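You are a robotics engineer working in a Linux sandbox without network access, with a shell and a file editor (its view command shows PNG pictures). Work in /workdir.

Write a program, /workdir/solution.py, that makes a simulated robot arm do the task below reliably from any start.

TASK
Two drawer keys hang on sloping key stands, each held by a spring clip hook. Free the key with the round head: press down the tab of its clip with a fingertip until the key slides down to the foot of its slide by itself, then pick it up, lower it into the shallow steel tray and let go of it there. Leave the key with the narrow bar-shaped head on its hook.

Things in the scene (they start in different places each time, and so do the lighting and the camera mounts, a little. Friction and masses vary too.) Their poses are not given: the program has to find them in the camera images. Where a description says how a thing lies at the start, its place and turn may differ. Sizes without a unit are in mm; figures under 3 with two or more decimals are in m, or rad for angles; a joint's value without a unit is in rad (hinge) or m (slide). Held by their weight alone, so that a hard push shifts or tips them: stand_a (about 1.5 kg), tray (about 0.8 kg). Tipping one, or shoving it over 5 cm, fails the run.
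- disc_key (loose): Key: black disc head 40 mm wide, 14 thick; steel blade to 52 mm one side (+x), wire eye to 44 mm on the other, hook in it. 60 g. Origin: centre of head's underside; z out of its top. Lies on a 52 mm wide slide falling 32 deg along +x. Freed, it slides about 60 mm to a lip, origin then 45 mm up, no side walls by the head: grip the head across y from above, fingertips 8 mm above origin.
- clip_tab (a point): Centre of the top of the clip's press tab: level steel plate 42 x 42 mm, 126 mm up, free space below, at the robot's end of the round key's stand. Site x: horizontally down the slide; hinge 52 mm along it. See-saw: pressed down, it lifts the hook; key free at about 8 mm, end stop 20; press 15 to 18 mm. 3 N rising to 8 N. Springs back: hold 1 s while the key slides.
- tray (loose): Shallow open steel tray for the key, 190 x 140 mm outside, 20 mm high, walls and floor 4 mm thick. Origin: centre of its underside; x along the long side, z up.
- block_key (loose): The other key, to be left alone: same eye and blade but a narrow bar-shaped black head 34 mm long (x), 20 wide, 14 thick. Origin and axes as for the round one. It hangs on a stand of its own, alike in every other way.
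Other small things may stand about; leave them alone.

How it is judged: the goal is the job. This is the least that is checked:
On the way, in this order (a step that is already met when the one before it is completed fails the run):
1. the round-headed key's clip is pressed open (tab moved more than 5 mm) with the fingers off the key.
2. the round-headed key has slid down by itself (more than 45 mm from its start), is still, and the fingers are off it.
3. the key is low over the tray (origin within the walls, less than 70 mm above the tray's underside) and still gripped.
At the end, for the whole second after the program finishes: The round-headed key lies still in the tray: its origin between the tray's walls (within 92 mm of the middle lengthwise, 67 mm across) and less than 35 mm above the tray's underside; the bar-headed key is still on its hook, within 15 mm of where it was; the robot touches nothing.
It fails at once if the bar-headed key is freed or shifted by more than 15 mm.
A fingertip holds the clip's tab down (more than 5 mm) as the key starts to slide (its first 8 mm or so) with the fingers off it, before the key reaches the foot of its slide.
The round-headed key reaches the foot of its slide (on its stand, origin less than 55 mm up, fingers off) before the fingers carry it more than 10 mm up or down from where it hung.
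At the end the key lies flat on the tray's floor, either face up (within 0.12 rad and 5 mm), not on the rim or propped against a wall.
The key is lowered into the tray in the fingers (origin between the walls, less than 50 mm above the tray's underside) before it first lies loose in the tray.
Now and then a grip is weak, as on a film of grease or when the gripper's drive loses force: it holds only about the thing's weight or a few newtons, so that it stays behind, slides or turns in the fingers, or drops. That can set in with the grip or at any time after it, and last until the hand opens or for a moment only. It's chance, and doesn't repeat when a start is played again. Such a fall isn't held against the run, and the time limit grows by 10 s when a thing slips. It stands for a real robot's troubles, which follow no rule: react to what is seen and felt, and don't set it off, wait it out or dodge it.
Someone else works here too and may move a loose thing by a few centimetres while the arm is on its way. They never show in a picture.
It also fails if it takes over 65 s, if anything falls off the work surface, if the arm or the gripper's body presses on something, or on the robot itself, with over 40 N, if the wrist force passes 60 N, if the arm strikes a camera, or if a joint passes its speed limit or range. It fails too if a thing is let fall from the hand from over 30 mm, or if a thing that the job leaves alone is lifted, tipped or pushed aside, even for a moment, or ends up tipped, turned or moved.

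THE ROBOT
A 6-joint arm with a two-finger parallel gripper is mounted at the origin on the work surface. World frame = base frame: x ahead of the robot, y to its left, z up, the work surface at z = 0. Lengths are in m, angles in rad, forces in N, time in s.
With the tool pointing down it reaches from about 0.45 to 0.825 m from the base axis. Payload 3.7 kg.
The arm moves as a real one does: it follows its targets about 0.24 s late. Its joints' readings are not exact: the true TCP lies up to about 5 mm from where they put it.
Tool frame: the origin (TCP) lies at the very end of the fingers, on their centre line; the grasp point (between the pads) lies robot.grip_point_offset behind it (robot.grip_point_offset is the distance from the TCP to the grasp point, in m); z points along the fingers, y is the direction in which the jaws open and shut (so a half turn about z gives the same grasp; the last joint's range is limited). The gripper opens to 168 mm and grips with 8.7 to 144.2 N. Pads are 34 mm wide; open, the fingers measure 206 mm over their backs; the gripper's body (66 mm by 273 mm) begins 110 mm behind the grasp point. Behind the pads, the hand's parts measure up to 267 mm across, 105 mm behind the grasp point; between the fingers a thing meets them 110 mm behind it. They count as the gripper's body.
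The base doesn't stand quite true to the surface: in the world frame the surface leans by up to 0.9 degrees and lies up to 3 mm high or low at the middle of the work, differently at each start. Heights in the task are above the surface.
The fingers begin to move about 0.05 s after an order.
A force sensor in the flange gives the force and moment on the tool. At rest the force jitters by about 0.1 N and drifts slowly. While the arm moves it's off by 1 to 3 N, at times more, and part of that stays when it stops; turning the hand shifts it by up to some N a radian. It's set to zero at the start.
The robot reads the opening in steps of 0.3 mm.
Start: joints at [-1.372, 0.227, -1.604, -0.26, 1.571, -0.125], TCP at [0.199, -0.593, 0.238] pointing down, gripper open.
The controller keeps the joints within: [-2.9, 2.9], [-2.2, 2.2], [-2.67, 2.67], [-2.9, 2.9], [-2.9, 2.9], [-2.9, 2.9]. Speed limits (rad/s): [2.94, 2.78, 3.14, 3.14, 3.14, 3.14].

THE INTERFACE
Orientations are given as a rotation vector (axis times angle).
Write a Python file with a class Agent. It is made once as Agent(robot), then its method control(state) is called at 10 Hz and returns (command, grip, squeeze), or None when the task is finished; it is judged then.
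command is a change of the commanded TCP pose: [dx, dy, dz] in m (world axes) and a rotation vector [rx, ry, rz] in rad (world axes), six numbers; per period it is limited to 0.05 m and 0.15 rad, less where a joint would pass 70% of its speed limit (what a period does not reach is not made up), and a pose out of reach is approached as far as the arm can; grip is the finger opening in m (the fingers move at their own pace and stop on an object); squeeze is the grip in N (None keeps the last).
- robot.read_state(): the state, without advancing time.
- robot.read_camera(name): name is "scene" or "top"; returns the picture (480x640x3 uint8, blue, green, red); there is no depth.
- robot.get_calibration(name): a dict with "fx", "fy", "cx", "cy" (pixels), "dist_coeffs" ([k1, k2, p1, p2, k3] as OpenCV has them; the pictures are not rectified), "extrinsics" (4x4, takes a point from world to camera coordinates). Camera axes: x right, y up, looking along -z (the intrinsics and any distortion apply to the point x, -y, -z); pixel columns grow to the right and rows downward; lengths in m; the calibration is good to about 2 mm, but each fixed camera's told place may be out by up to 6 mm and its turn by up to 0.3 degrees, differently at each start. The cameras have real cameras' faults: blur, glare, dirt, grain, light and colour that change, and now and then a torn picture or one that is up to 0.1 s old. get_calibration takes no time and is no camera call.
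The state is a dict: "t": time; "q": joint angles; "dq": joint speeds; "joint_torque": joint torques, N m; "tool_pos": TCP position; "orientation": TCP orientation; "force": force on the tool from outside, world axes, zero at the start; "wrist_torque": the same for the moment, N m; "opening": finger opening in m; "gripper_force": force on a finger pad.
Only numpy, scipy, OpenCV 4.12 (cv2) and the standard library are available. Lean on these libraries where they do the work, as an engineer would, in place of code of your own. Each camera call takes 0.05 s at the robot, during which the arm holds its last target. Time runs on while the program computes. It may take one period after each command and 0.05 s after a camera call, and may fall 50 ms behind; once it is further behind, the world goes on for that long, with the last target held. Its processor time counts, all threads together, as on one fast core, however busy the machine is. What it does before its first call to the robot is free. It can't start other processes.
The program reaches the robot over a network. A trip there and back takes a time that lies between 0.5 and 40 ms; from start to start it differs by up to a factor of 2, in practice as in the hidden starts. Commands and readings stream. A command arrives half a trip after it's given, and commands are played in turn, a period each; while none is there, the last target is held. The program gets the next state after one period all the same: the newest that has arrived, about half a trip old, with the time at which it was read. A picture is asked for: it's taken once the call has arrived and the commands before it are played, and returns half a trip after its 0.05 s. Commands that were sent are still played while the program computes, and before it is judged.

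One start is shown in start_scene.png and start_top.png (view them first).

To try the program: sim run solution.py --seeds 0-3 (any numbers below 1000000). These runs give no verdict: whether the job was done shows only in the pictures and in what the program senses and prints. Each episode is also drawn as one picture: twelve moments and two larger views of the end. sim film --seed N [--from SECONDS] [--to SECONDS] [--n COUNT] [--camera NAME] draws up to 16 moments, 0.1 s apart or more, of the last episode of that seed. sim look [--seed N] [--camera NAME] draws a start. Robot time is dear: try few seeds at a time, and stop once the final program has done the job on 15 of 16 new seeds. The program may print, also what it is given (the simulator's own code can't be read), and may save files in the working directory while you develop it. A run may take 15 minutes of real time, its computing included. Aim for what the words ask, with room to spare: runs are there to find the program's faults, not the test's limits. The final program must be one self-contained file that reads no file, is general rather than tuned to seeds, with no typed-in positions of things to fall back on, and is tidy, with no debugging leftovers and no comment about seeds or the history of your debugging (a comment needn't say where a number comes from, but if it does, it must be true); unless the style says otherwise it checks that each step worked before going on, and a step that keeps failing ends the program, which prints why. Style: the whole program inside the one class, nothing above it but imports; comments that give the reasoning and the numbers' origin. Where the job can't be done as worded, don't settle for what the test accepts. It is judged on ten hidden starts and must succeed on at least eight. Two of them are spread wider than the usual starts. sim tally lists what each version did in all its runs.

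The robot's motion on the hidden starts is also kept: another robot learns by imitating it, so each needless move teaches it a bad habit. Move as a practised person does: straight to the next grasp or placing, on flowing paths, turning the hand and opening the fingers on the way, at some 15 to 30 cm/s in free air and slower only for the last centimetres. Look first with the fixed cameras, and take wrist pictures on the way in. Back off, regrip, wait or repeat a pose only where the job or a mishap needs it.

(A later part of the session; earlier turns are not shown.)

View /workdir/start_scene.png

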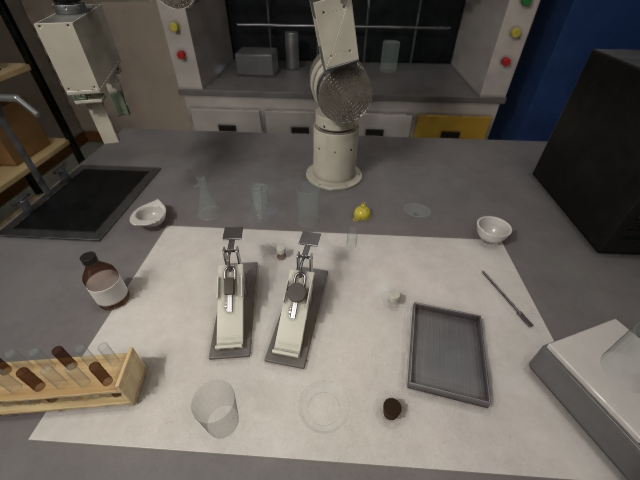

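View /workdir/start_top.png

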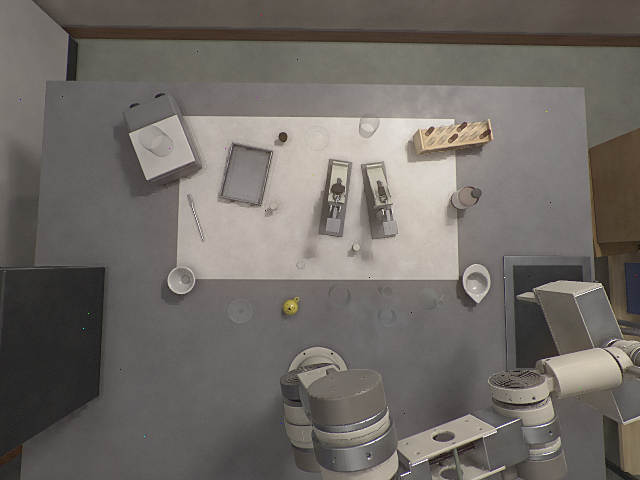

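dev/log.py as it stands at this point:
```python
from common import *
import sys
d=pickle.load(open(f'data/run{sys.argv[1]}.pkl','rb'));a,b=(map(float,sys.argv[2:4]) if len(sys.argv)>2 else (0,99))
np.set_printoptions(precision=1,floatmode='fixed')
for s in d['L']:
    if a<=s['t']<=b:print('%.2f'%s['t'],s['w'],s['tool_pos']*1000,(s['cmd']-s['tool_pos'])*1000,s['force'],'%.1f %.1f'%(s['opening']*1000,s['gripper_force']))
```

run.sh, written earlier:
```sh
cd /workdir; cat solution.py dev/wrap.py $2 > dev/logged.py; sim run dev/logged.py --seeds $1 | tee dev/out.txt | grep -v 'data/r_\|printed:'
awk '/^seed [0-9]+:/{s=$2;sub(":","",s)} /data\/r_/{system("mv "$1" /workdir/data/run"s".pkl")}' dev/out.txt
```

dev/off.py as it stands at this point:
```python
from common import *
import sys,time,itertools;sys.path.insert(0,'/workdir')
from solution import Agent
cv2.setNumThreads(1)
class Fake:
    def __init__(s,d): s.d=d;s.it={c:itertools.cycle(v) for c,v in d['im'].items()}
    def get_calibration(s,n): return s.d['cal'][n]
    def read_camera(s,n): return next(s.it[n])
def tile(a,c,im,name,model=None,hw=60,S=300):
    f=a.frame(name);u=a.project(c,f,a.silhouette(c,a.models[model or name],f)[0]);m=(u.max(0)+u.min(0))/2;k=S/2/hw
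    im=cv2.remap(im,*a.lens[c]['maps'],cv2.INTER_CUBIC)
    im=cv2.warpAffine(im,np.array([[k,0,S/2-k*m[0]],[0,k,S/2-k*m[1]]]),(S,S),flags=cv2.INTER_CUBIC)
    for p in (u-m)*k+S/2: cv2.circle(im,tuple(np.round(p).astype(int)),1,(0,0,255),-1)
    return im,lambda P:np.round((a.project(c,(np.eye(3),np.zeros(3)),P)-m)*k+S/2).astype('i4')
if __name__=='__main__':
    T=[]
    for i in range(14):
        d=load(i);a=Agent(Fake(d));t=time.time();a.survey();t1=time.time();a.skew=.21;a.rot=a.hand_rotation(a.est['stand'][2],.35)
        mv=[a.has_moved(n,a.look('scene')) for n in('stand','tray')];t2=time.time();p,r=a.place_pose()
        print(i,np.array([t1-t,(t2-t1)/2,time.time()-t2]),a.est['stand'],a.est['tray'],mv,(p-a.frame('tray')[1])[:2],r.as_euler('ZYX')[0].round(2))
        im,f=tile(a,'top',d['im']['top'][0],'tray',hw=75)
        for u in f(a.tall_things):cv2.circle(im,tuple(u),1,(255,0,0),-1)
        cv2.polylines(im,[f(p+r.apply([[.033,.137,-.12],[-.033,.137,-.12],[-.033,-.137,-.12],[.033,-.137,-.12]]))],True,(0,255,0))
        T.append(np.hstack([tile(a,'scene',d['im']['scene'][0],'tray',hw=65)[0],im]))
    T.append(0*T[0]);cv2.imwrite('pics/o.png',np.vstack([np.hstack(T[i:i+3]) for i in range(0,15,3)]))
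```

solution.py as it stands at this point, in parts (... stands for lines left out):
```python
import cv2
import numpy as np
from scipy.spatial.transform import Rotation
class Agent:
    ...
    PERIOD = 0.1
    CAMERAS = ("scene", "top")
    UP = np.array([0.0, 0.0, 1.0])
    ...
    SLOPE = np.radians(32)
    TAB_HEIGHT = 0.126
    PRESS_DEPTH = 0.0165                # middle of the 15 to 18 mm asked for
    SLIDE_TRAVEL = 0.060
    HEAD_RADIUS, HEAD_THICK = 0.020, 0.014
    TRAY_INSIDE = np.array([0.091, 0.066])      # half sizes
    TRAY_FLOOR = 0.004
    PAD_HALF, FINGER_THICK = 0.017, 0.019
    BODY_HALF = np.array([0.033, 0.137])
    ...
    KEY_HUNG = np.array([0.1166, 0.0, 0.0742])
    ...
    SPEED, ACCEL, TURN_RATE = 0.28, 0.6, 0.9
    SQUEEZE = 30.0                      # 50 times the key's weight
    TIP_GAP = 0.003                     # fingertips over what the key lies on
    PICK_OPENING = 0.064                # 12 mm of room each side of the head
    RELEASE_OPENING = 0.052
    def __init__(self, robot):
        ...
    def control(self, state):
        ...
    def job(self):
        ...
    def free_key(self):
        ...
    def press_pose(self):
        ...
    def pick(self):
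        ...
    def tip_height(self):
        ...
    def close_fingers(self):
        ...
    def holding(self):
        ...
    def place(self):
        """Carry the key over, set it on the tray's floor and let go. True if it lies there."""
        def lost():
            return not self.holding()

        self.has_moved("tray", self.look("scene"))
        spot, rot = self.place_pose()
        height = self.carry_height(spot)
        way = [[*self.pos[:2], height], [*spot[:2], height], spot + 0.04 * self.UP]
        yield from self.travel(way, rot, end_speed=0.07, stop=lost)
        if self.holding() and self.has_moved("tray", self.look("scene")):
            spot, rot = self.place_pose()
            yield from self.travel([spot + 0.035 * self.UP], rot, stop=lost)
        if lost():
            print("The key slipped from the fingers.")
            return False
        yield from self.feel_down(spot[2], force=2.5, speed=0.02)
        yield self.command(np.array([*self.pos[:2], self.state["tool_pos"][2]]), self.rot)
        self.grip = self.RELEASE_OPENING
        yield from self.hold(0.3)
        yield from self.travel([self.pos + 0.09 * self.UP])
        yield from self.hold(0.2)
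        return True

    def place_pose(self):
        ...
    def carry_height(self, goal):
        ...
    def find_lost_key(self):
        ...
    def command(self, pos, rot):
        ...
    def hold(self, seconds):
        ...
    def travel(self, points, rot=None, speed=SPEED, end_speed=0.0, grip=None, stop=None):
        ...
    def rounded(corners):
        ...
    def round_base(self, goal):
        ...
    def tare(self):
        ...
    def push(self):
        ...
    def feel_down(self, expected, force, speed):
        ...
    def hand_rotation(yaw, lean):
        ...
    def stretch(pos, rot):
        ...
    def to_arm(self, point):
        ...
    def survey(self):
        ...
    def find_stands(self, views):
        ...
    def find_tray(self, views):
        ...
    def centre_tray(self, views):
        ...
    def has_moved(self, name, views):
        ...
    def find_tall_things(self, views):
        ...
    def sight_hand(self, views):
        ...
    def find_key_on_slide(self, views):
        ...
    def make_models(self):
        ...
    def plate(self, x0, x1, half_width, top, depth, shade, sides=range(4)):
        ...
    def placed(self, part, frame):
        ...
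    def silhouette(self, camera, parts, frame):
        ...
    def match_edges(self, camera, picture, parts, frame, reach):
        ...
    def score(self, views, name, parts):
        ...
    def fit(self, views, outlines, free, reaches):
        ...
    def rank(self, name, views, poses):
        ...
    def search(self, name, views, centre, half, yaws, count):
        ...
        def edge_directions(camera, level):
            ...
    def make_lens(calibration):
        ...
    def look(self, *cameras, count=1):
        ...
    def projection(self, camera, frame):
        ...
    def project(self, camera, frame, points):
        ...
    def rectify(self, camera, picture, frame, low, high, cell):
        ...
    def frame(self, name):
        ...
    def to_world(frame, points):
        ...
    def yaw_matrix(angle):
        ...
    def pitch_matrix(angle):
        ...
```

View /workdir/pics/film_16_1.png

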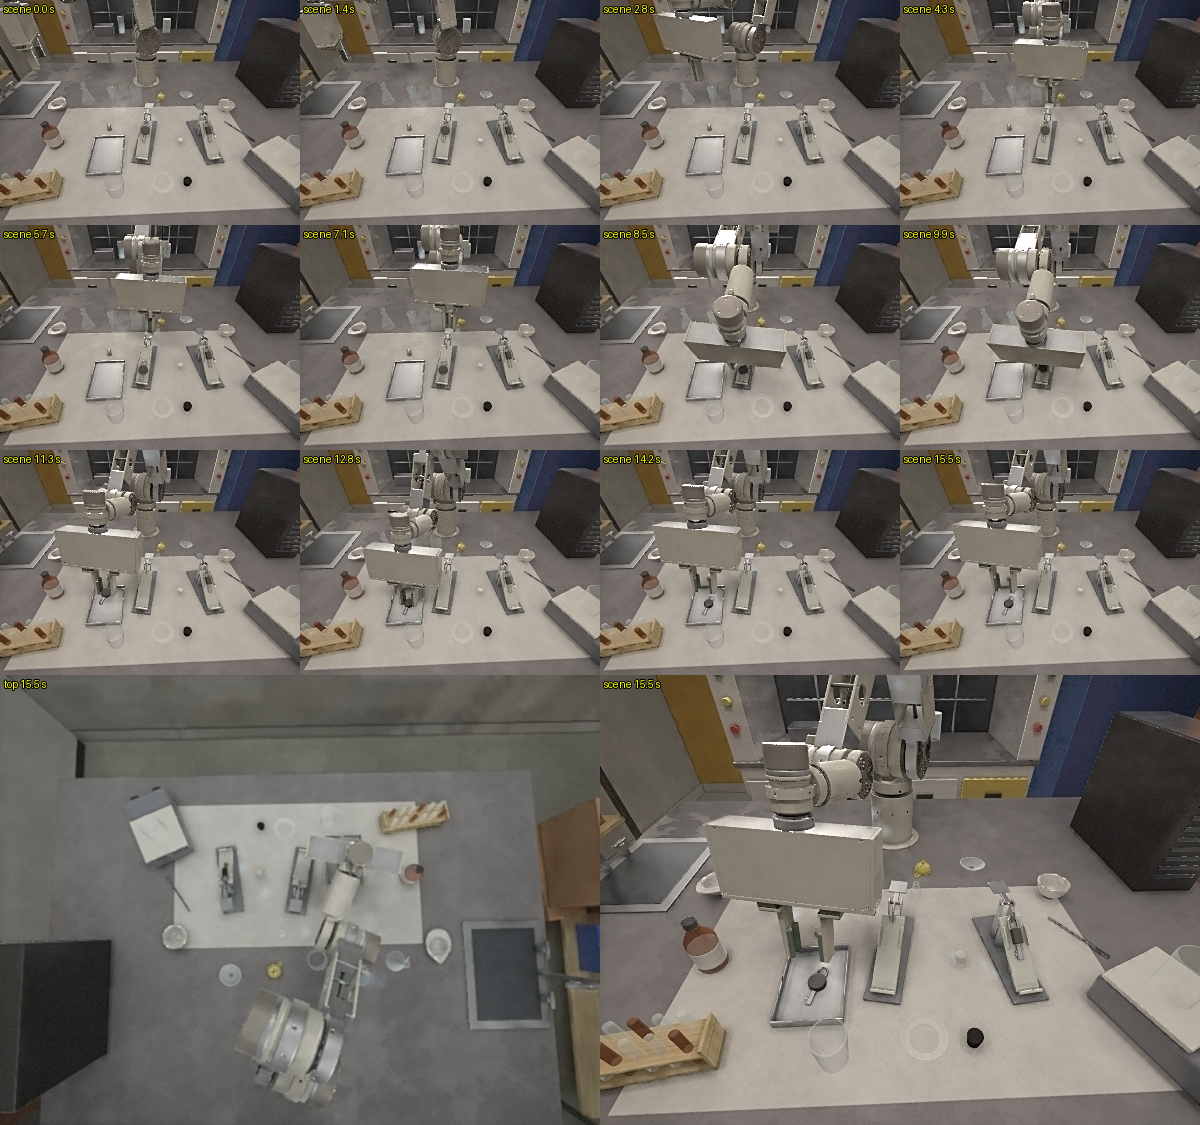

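```bash
cd /workdir; sed -i 's/force=2.5, speed=0.02)/force=2.5, speed=0.013)/' solution.py; bash dev/run.sh 9-12
cat > dev/hv.py <<'E'
from off import *
T=[]
for n in sys.argv[1:]:
    d=pickle.load(open(f'data/run{n}.pkl','rb'));P=[p for p in d['P'] if p['w'][0]=='free_key'][-3:]
    a=Agent(Fake(dict(cal=d['cal'],im={'scene':[p['im'] for p in P]})));a.est=P[0]['est'];a.hand_dz=P[0]['dz'];a.state=P[0]['st']
    M,t=a.frame('hand');f=(np.c_[M[:,2],-M[:,1],M[:,0]],t+.017*M[:,0])
    im=a.rectify('scene',np.median([p['im'] for p in P],0).astype('u1'),f,np.array([-.14,-.07]),np.array([.04,.07]),.0004)
    im=cv2.normalize(im,None,0,300,cv2.NORM_MINMAX);o=im.copy()
    for z in np.arange(-.13,.001,.01):
        for y in(-.019,0,.019):cv2.circle(o,(round((y+.07)/.0004),round((z+.14)/.0004)),1,(0,0,255),-1)
    T.append(np.vstack([im,o]))
cv2.imwrite('pics/o.png',np.hstack(T))
E
python3 dev/hv.py 1 9 10 11 12
```

View /workdir/pics/o.png

```text
seed 9: ran (19.0 s, 0.28 s of it while the program computed)
  peaks (forces smoothed over 0.04 s; joint_speed as a share of its limit): {'wrist_N': 19.02, 'joint_speed': 0.52}; upsets: ['tray was moved 22 mm at 13.7 s']
    The tray is now seen 21 mm away.
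    The round-headed key lies in the tray.
    hand [ 0.   0.  -0.4] key [0.0633 0.0016 0.    ] skew 0.21
seed 10: ran (17.53 s, 0.3 s of it while the program computed)
  peaks (forces smoothed over 0.04 s; joint_speed as a share of its limit): {'wrist_N': 22.05, 'joint_speed': 0.48}
    The round-headed key lies in the tray.
    hand [ 0.   0.  -3.3] key [0.0621 0.0008 0.    ] skew 0.21
seed 11: ran (16.07 s, 0.34 s of it while the program computed)
  peaks (forces smoothed over 0.04 s; joint_speed as a share of its limit): {'wrist_N': 21.4, 'joint_speed': 0.55}
    The round-headed key lies in the tray.
    hand [ 0.   0.  -2.9] key [0.063  0.0003 0.    ] skew 0.2
seed 12: ran (17.18 s, 0.33 s of it while the program computed)
  peaks (forces smoothed over 0.04 s; joint_speed as a share of its limit): {'wrist_N': 27.77, 'joint_speed': 0.56}
    The round-headed key lies in the tray.
    hand [ 0.   0.  -5.2] key [0.063  0.0008 0.    ] skew 0.2
seed 9 drawn, picture: /workdir/pics/film_20_9.png
seed 10 drawn, picture: /workdir/pics/film_20_10.png
seed 11 drawn, picture: /workdir/pics/film_20_11.png
seed 12 drawn, picture: /workdir/pics/film_20_12.png
4 run
```

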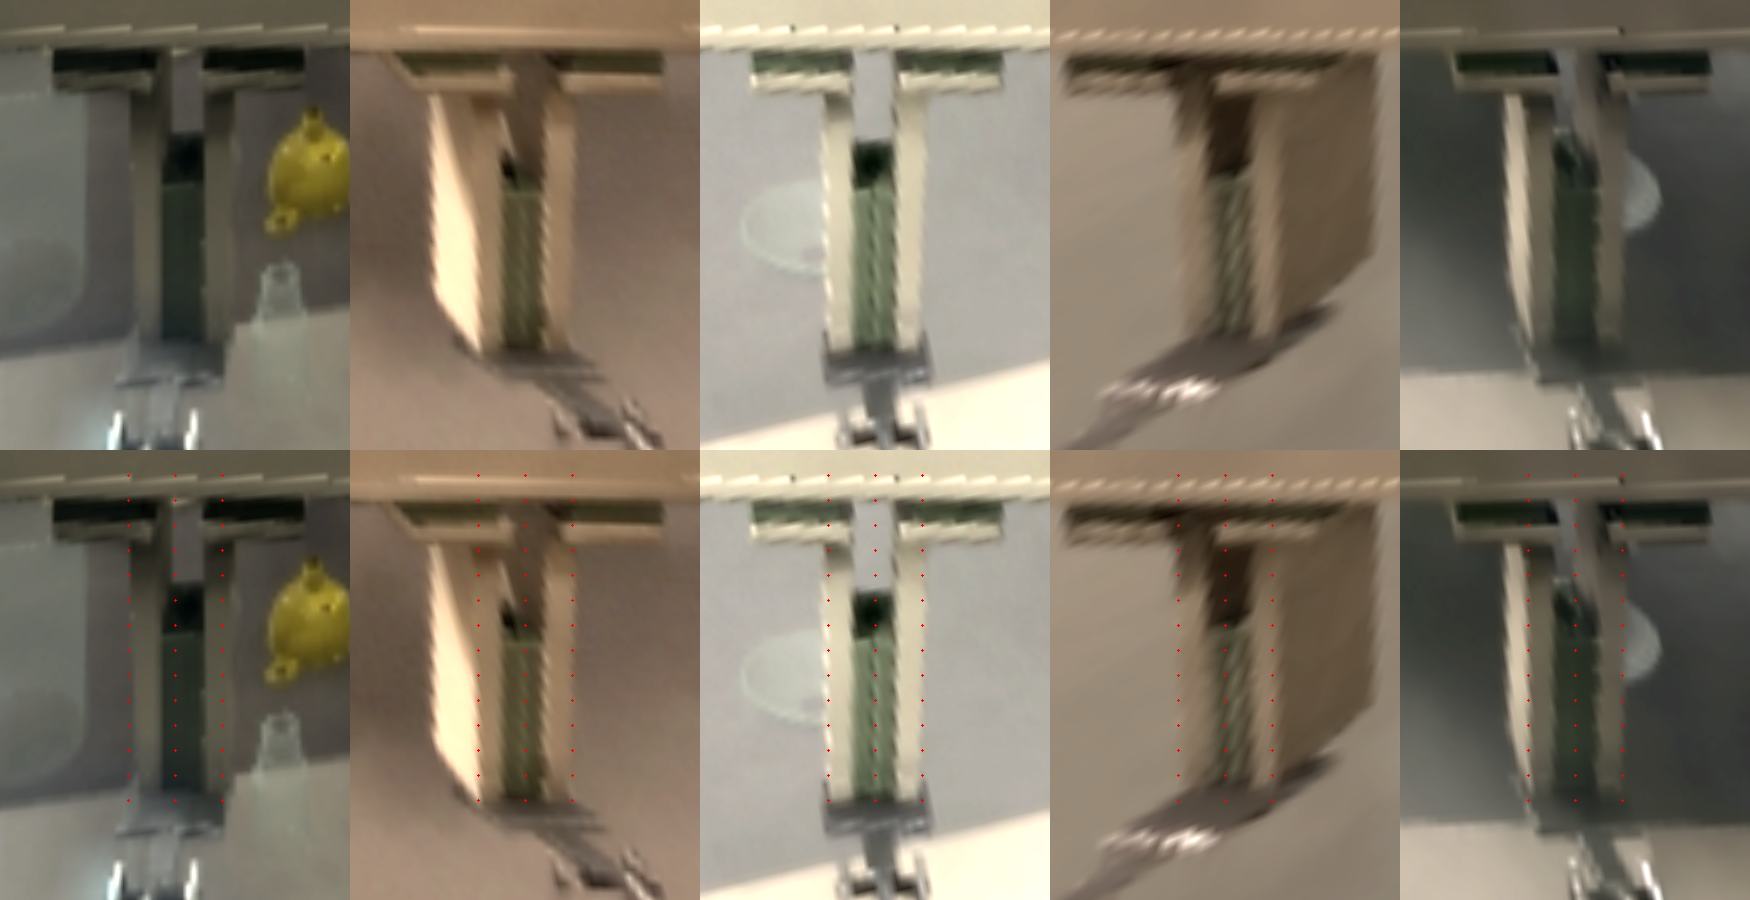

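```bash
cd /workdir; cat > dev/hf.py <<'E'
from off import *
def line(p0,p1,n,shade,k=8):
    return dict(points=np.linspace(p0,p1,k),normals=np.tile(n,(k,1)).astype(float),up=np.array([1.,0,0]),depth=0,shade=shade,hides=False)
for n in sys.argv[1:]:
    d=pickle.load(open(f'data/run{n}.pkl','rb'));P=[p for p in d['P'] if p['w'][0]=='free_key'][-3:]
    a=Agent(Fake(dict(cal=d['cal'],im={'scene':[p['im'] for p in P]})));a.est=P[0]['est'];a.hand_dz=P[0]['dz'];a.state=P[0]['st'];v=a.look('scene',count=3)
    F={'pad':[line([.017,s*.0085,-.06],[.017,s*.0085,-.006],[0,s,0],1,12) for s in(-1,1)],
       'tip':[line([.017,s*.011,0],[.017,s*.016,0],[0,0,1],0,3) for s in(-1,1)],
       'ctop':[line([.03,s*.016,-.119],[.03,s*.045,-.119],[0,0,1],1) for s in(-1,1)],
       'cbot':[line([.03,s*.016,-.111],[.03,s*.045,-.111],[0,0,1],0) for s in(-1,1)],
       'body':[line([.033,s*.016,-.130],[.033,s*.045,-.130],[0,0,-1],1) for s in(-1,1)]}
    q=a.fit(v,{'hand':F['pad']+F['ctop']+F['body']},['hand'],(4,3,2,2))
    o={k:np.median(a.match_edges('scene',v['scene'],f,a.frame('hand'),2)[3]) for k,f in F.items()}
    L=d['L'];g=[s for s in L if 'close' in s['w']][-1];c=[s for s in L if s['w'].startswith('place') and s['gripper_force']>20][-1]
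    st=a.frame('stand');K=(st[0]@a.pitch_matrix(a.SLOPE),a.to_world(st,a.KEY_HUNG));h=np.r_[a.est['hand'],a.hand_dz];tr=a.frame('tray')
    print(n,round(q,2),h*1000,{k:float(x) for k,x in o.items()},'tip over slide %.1f  over floor %.1f'%(1000*(g['tool_pos']+h-K[1])@K[0][:,2],1000*(c['tool_pos']+h-tr[1])[2]-4))
E
python3 dev/hf.py 1 9 10 11 12; python3 dev/log.py 12 5.5 8; python3 dev/log.py 12 10 15.5
```

```text
1 0.93 [-0.4087  2.9316 -3.2669] {'pad': 0.25, 'tip': -0.125, 'ctop': 0.0, 'cbot': 0.125, 'body': 0.0} tip over slide 7.5  over floor 3.7
9 0.93 [ 2.5378 -2.3548 -0.3502] {'pad': -0.25, 'tip': -0.75, 'ctop': 0.0, 'cbot': -0.75, 'body': 0.0} tip over slide 9.0  over floor 10.0
10 0.96 [ 0.9624 -0.7458 -3.3253] {'pad': 0.125, 'tip': -0.5, 'ctop': 0.0, 'cbot': -1.0, 'body': 0.0} tip over slide 8.8  over floor 7.9
11 0.92 [-3.5743  0.5653 -2.8878] {'pad': 0.0, 'tip': -0.25, 'ctop': -0.25, 'cbot': 0.0, 'body': 0.0} tip over slide 5.8  over floor 0.8
12 0.92 [-0.2143 -0.0208 -5.1775] {'pad': 0.0, 'tip': -0.25, 'ctop': 0.0, 'cbot': -0.625, 'body': 0.0} tip over slide 6.9  over floor 5.5
5.52 free_key/travel [419.3 191.2 124.3] [ -0.0   0.0 -10.0] [-3.4 -1.0  4.0] 0.6 2.0
5.62 free_key/travel [419.3 191.2 121.7] [ -0.1   0.0 -10.0] [-3.6 -1.3  4.0] 0.6 2.2
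5.72 free_key/hold [419.4 191.2 119.1] [-0.2  0.0 -7.4] [-3.4 -1.1  4.5] 0.6 2.5
5.82 free_key/hold [419.6 191.2 116.2] [-0.4  0.1 -4.5] [-0.7 -0.9  5.6] 0.6 2.6
5.92 free_key/hold [419.8 191.1 114.0] [-0.5  0.1 -2.3] [ 1.1 -0.6  6.1] 0.6 2.6
6.02 free_key/hold [419.9 191.1 113.0] [-0.7  0.1 -1.3] [1.2 0.1 6.4] 0.6 2.7
6.12 free_key/hold [420.0 191.1 112.7] [-0.8  0.1 -1.0] [ 1.2 -0.3  6.5] 0.6 2.8
6.22 free_key/hold [420.0 191.1 112.6] [-0.8  0.1 -0.8] [ 0.7 -0.4  6.6] 0.6 2.8
6.32 free_key/hold [420.0 191.1 112.5] [-0.8  0.1 -0.8] [ 0.8 -0.5  6.3] 0.6 2.8
6.42 free_key/hold [420.0 191.1 112.5] [-0.8  0.1 -0.8] [ 0.9 -0.7  6.4] 0.6 2.8
6.52 free_key/hold [420.0 191.1 112.5] [-0.8  0.1 -0.7] [ 0.9 -0.5  6.6] 0.6 2.8
6.62 pick/travel [420.1 191.1 112.5] [-0.8  0.1  2.0] [ 0.6 -0.5  6.2] 0.6 2.8
6.92 pick/travel [420.0 191.1 112.5] [-0.8  0.1 10.1] [ 0.9 -0.7  6.4] 0.6 2.8
7.03 pick/travel [419.8 191.1 112.4] [ 0.5  0.1 23.6] [3.7 0.5 6.6] 0.6 2.6
7.12 pick/travel [418.9 190.8 114.0] [ 8.8  0.4 35.1] [3.0 1.1 4.8] 0.6 2.3
7.22 pick/travel [418.5 190.8 120.1] [24.5  0.4 38.2] [-1.9  1.3  2.7] 0.6 1.9
7.33 pick/travel [420.6 190.8 130.6] [45.2  0.4 32.1] [-1.1 -1.7 -0.6] 0.6 0.0
7.42 pick/travel [428.1 191.1 143.3] [64.2  0.1 20.0] [-0.9 -1.3  1.1] 2.1 0.0
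7.53 pick/travel [441.6 191.2 154.5] [77.4 -0.1  8.8] [-1.6 -0.9  0.9] 14.9 0.0
7.62 pick/travel [460.5 191.5 161.4] [85.2 -0.3  1.8] [-1.7 -0.4  2.3] 30.1 0.0
7.72 pick/travel [483.2 191.4 164.1] [89.0 -0.2 -0.9] [-0.9 -0.7  0.7] 45.6 0.0
7.83 pick/travel [508.4 191.2 164.9] [89.5 -0.1 -1.8] [-0.3 -0.3  0.7] 60.2 0.0
7.92 pick/travel [534.9 191.2 165.3] [82.9 -0.0 -6.1] [-0.3 -0.6  1.0] 63.5 0.0
10.00 place/travel [611.0 191.1  51.3] [-0.4  0.1 10.9] [-1.9 -1.6  7.4] 39.2 30.0
10.10 place/travel [610.9 191.1  51.3] [-0.3  0.2 24.9] [ 2.9 -0.7  3.6] 39.2 30.0
10.20 place/travel [609.3 190.9  52.8] [ 1.3  0.4 43.3] [ 0.1 -0.9 -2.1] 39.2 30.0
10.30 place/travel [608.9 190.8  59.6] [ 1.7  0.4 61.9] [ 0.9 -1.0 -2.6] 39.2 30.0
10.40 place/travel [609.8 190.9  72.7] [-0.5 -3.5 73.2] [ 0.1 -0.8 -1.3] 39.2 30.0
10.50 place/travel [610.4 191.0  90.7] [ -4.5 -13.2  72.3] [-0.0 -0.6 -1.5] 39.2 30.0
10.60 place/travel [610.6 191.0 112.2] [-10.1 -28.7  61.7] [ 0.0 -0.2 -0.5] 39.2 30.0
10.70 place/travel [609.8 188.6 134.0] [-17.0 -48.7  44.7] [0.6 0.7 0.5] 39.2 30.0
10.80 place/travel [607.8 181.0 152.9] [-23.9 -66.8  26.0] [1.7 0.2 0.5] 39.2 30.0
10.90 place/travel [603.3 167.5 166.2] [-28.3 -79.0  12.6] [-0.1  1.7  0.2] 39.2 30.0
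11.00 place/travel [596.9 148.3 173.9] [-30.9 -85.6   4.9] [1.8 0.8 0.7] 39.2 30.0
11.10 place/travel [589.4 125.3 177.9] [-32.3 -88.2   0.9] [ 0.5 -0.5  0.1] 39.2 30.0
11.20 place/travel [581.3 100.5 180.0] [-33.0 -89.2  -1.2] [ 1.5 -1.7 -1.2] 39.2 30.0
11.30 place/travel [572.8  75.1 180.9] [-33.4 -89.5  -2.1] [ 0.3  0.3 -0.8] 39.2 30.0
11.40 place/travel [564.1  49.5 181.3] [-33.6 -89.6  -2.4] [-0.4  0.8 -0.8] 39.2 30.0
11.50 place/travel [555.2  23.7 181.4] [-33.7 -89.6  -2.5] [ 0.5 -0.8 -0.2] 39.2 30.0
11.60 place/travel [546.3  -2.3 181.4] [-33.7 -89.2  -2.5] [-0.2 -0.7  0.8] 39.2 30.0
11.70 place/travel [537.4 -28.3 181.3] [-33.7 -89.0  -2.5] [-0.5  0.2 -0.2] 39.2 30.0
11.80 place/travel [528.4 -54.1 181.2] [-33.6 -88.9  -2.4] [-0.1 -0.1 -1.5] 39.2 30.0
11.90 place/travel [519.4 -79.9 181.1] [-32.7 -86.5  -6.0] [ 1.1  0.2 -0.5] 39.2 30.0
12.00 place/travel [ 510.4 -105.7  181.0] [-29.4 -77.3 -15.8] [ 0.7 -1.5 -0.6] 39.2 30.0
12.10 place/travel [ 501.7 -131.2  180.5] [-24.4 -62.4 -31.3] [ 0.2 -1.6  0.6] 39.2 30.0
12.20 place/travel [ 493.9 -154.7  177.5] [-18.3 -43.6 -51.8] [-0.1 -1.3 -0.1] 39.2 30.0
12.30 place/travel [ 487.8 -173.8  170.5] [-12.3 -24.8 -70.9] [ 0.4 -1.1  1.1] 39.2 30.0
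12.40 place/travel [ 483.9 -187.4  157.3] [ -8.3 -11.1 -78.7] [-0.4 -1.6  1.3] 39.2 30.0
12.50 place/travel [ 481.5 -195.4  137.5] [ -5.9  -3.1 -74.2] [ 0.4 -1.3  1.1] 39.2 30.0
12.60 place/travel [ 479.8 -198.4  113.8] [ -4.2  -0.1 -60.2] [-0.3 -0.6  0.4] 39.2 30.0
12.70 place/feel_down [ 478.3 -198.9   91.3] [ -2.8   0.4 -44.7] [-0.0 -0.5 -2.0] 39.2 30.0
12.87 place/feel_down [ 476.5 -198.3   64.7] [ -0.9  -0.3 -25.1] [ 0.3 -0.7 -1.3] 39.2 30.0
12.97 place/feel_down [ 476.6 -198.4   57.1] [ -1.0  -0.1 -24.1] [ 0.6 -0.2 -1.2] 39.2 30.0
13.07 place/feel_down [ 477.4 -199.0   51.7] [ -1.9   0.5 -23.3] [ 0.7 -0.5 -0.2] 39.2 30.0
13.17 place/feel_down [ 477.6 -199.1   45.2] [ -2.0   0.6 -20.0] [ 0.6 -0.7 -0.1] 39.2 30.0
13.27 place/feel_down [ 477.2 -198.9   38.3] [ -1.6   0.4 -15.4] [ 0.6 -0.8 -0.2] 39.2 30.0
13.37 place/feel_down [ 476.3 -198.7   32.1] [ -0.8   0.1 -10.8] [ 0.7 -0.5 -0.7] 39.2 30.0
13.47 place/feel_down [ 475.9 -198.6   27.7] [-0.3  0.1 -7.7] [-0.1 -0.6 -0.7] 39.2 30.0
13.57 place/feel_down [ 475.7 -198.7   24.9] [-0.2  0.2 -6.2] [ 0.3 -1.0 -0.1] 39.2 30.0
13.67 place/feel_down [ 475.7 -198.7   22.9] [-0.1  0.2 -5.5] [ 0.1 -1.1 -0.2] 39.2 30.0
13.77 place/feel_down [ 475.5 -198.6   21.2] [ 0.0  0.1 -5.1] [ 0.1 -0.7 -0.2] 39.2 30.0
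13.87 place/feel_down [ 475.4 -198.5   19.6] [ 0.2 -0.0 -4.8] [ 0.4 -0.6  0.4] 39.2 30.0
13.97 place/feel_down [ 475.2 -198.4   18.1] [ 0.3 -0.1 -4.6] [ 0.8 -0.9  0.1] 39.2 30.0
14.07 place/feel_down [ 475.4 -198.6   16.8] [ 0.2  0.0 -4.6] [ 0.7 -0.5 -0.0] 39.2 30.0
14.17 place/feel_down [ 475.5 -198.6   15.5] [ 0.1  0.1 -4.6] [ 0.3 -0.5 -0.0] 39.2 30.0
14.27 place/feel_down [ 475.5 -198.7   14.2] [ 0.0  0.1 -4.6] [ 0.5 -0.8 -0.3] 39.2 30.0
14.37 place/feel_down [ 475.6 -198.7   12.9] [-0.0  0.1 -4.7] [-1.3 -0.2  3.9] 39.2 30.0
14.47 place [ 476.8 -199.2   12.9] [-1.2  0.7  0.0] [-2.2  0.5 16.1] 39.2 30.0
14.57 place/hold [ 477.9 -199.7   12.8] [-2.3  1.2  0.1] [-4.0  1.0 26.0] 39.2 30.0
14.67 place/hold [ 477.8 -199.6   12.4] [-2.3  1.1  0.5] [-1.0  0.6 -0.3] 41.0 1.5
14.77 place/hold [ 477.4 -199.0   12.5] [-1.9  0.4  0.4] [1.0 0.1 1.8] 50.2 0.9
14.87 place/travel [ 476.6 -199.0   12.8] [-1.1  0.5  2.9] [ 0.2 -0.6  0.5] 51.7 0.0
14.97 place/travel [ 476.2 -198.8   12.9] [-0.6  0.3 11.2] [ 0.2 -1.3  0.2] 52.0 0.0
15.07 place/travel [ 475.6 -198.5   13.1] [-0.0 -0.0 25.1] [ 0.7 -1.2 -0.3] 52.0 0.0
15.17 place/travel [ 474.9 -198.1   15.1] [ 0.7 -0.5 42.7] [-0.2 -0.2 -1.6] 52.0 0.0
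15.27 place/travel [ 474.6 -197.9   21.8] [ 1.0 -0.6 55.8] [ 0.3 -1.2 -1.3] 52.0 0.0
15.37 place/travel [ 474.8 -198.0   33.6] [ 0.8 -0.5 58.0] [ 0.4 -1.0 -1.8] 52.0 0.0
15.47 place/travel [ 474.8 -198.1   49.8] [ 0.8 -0.5 50.2] [ 0.4  0.3 -1.1] 52.0 0.0
```

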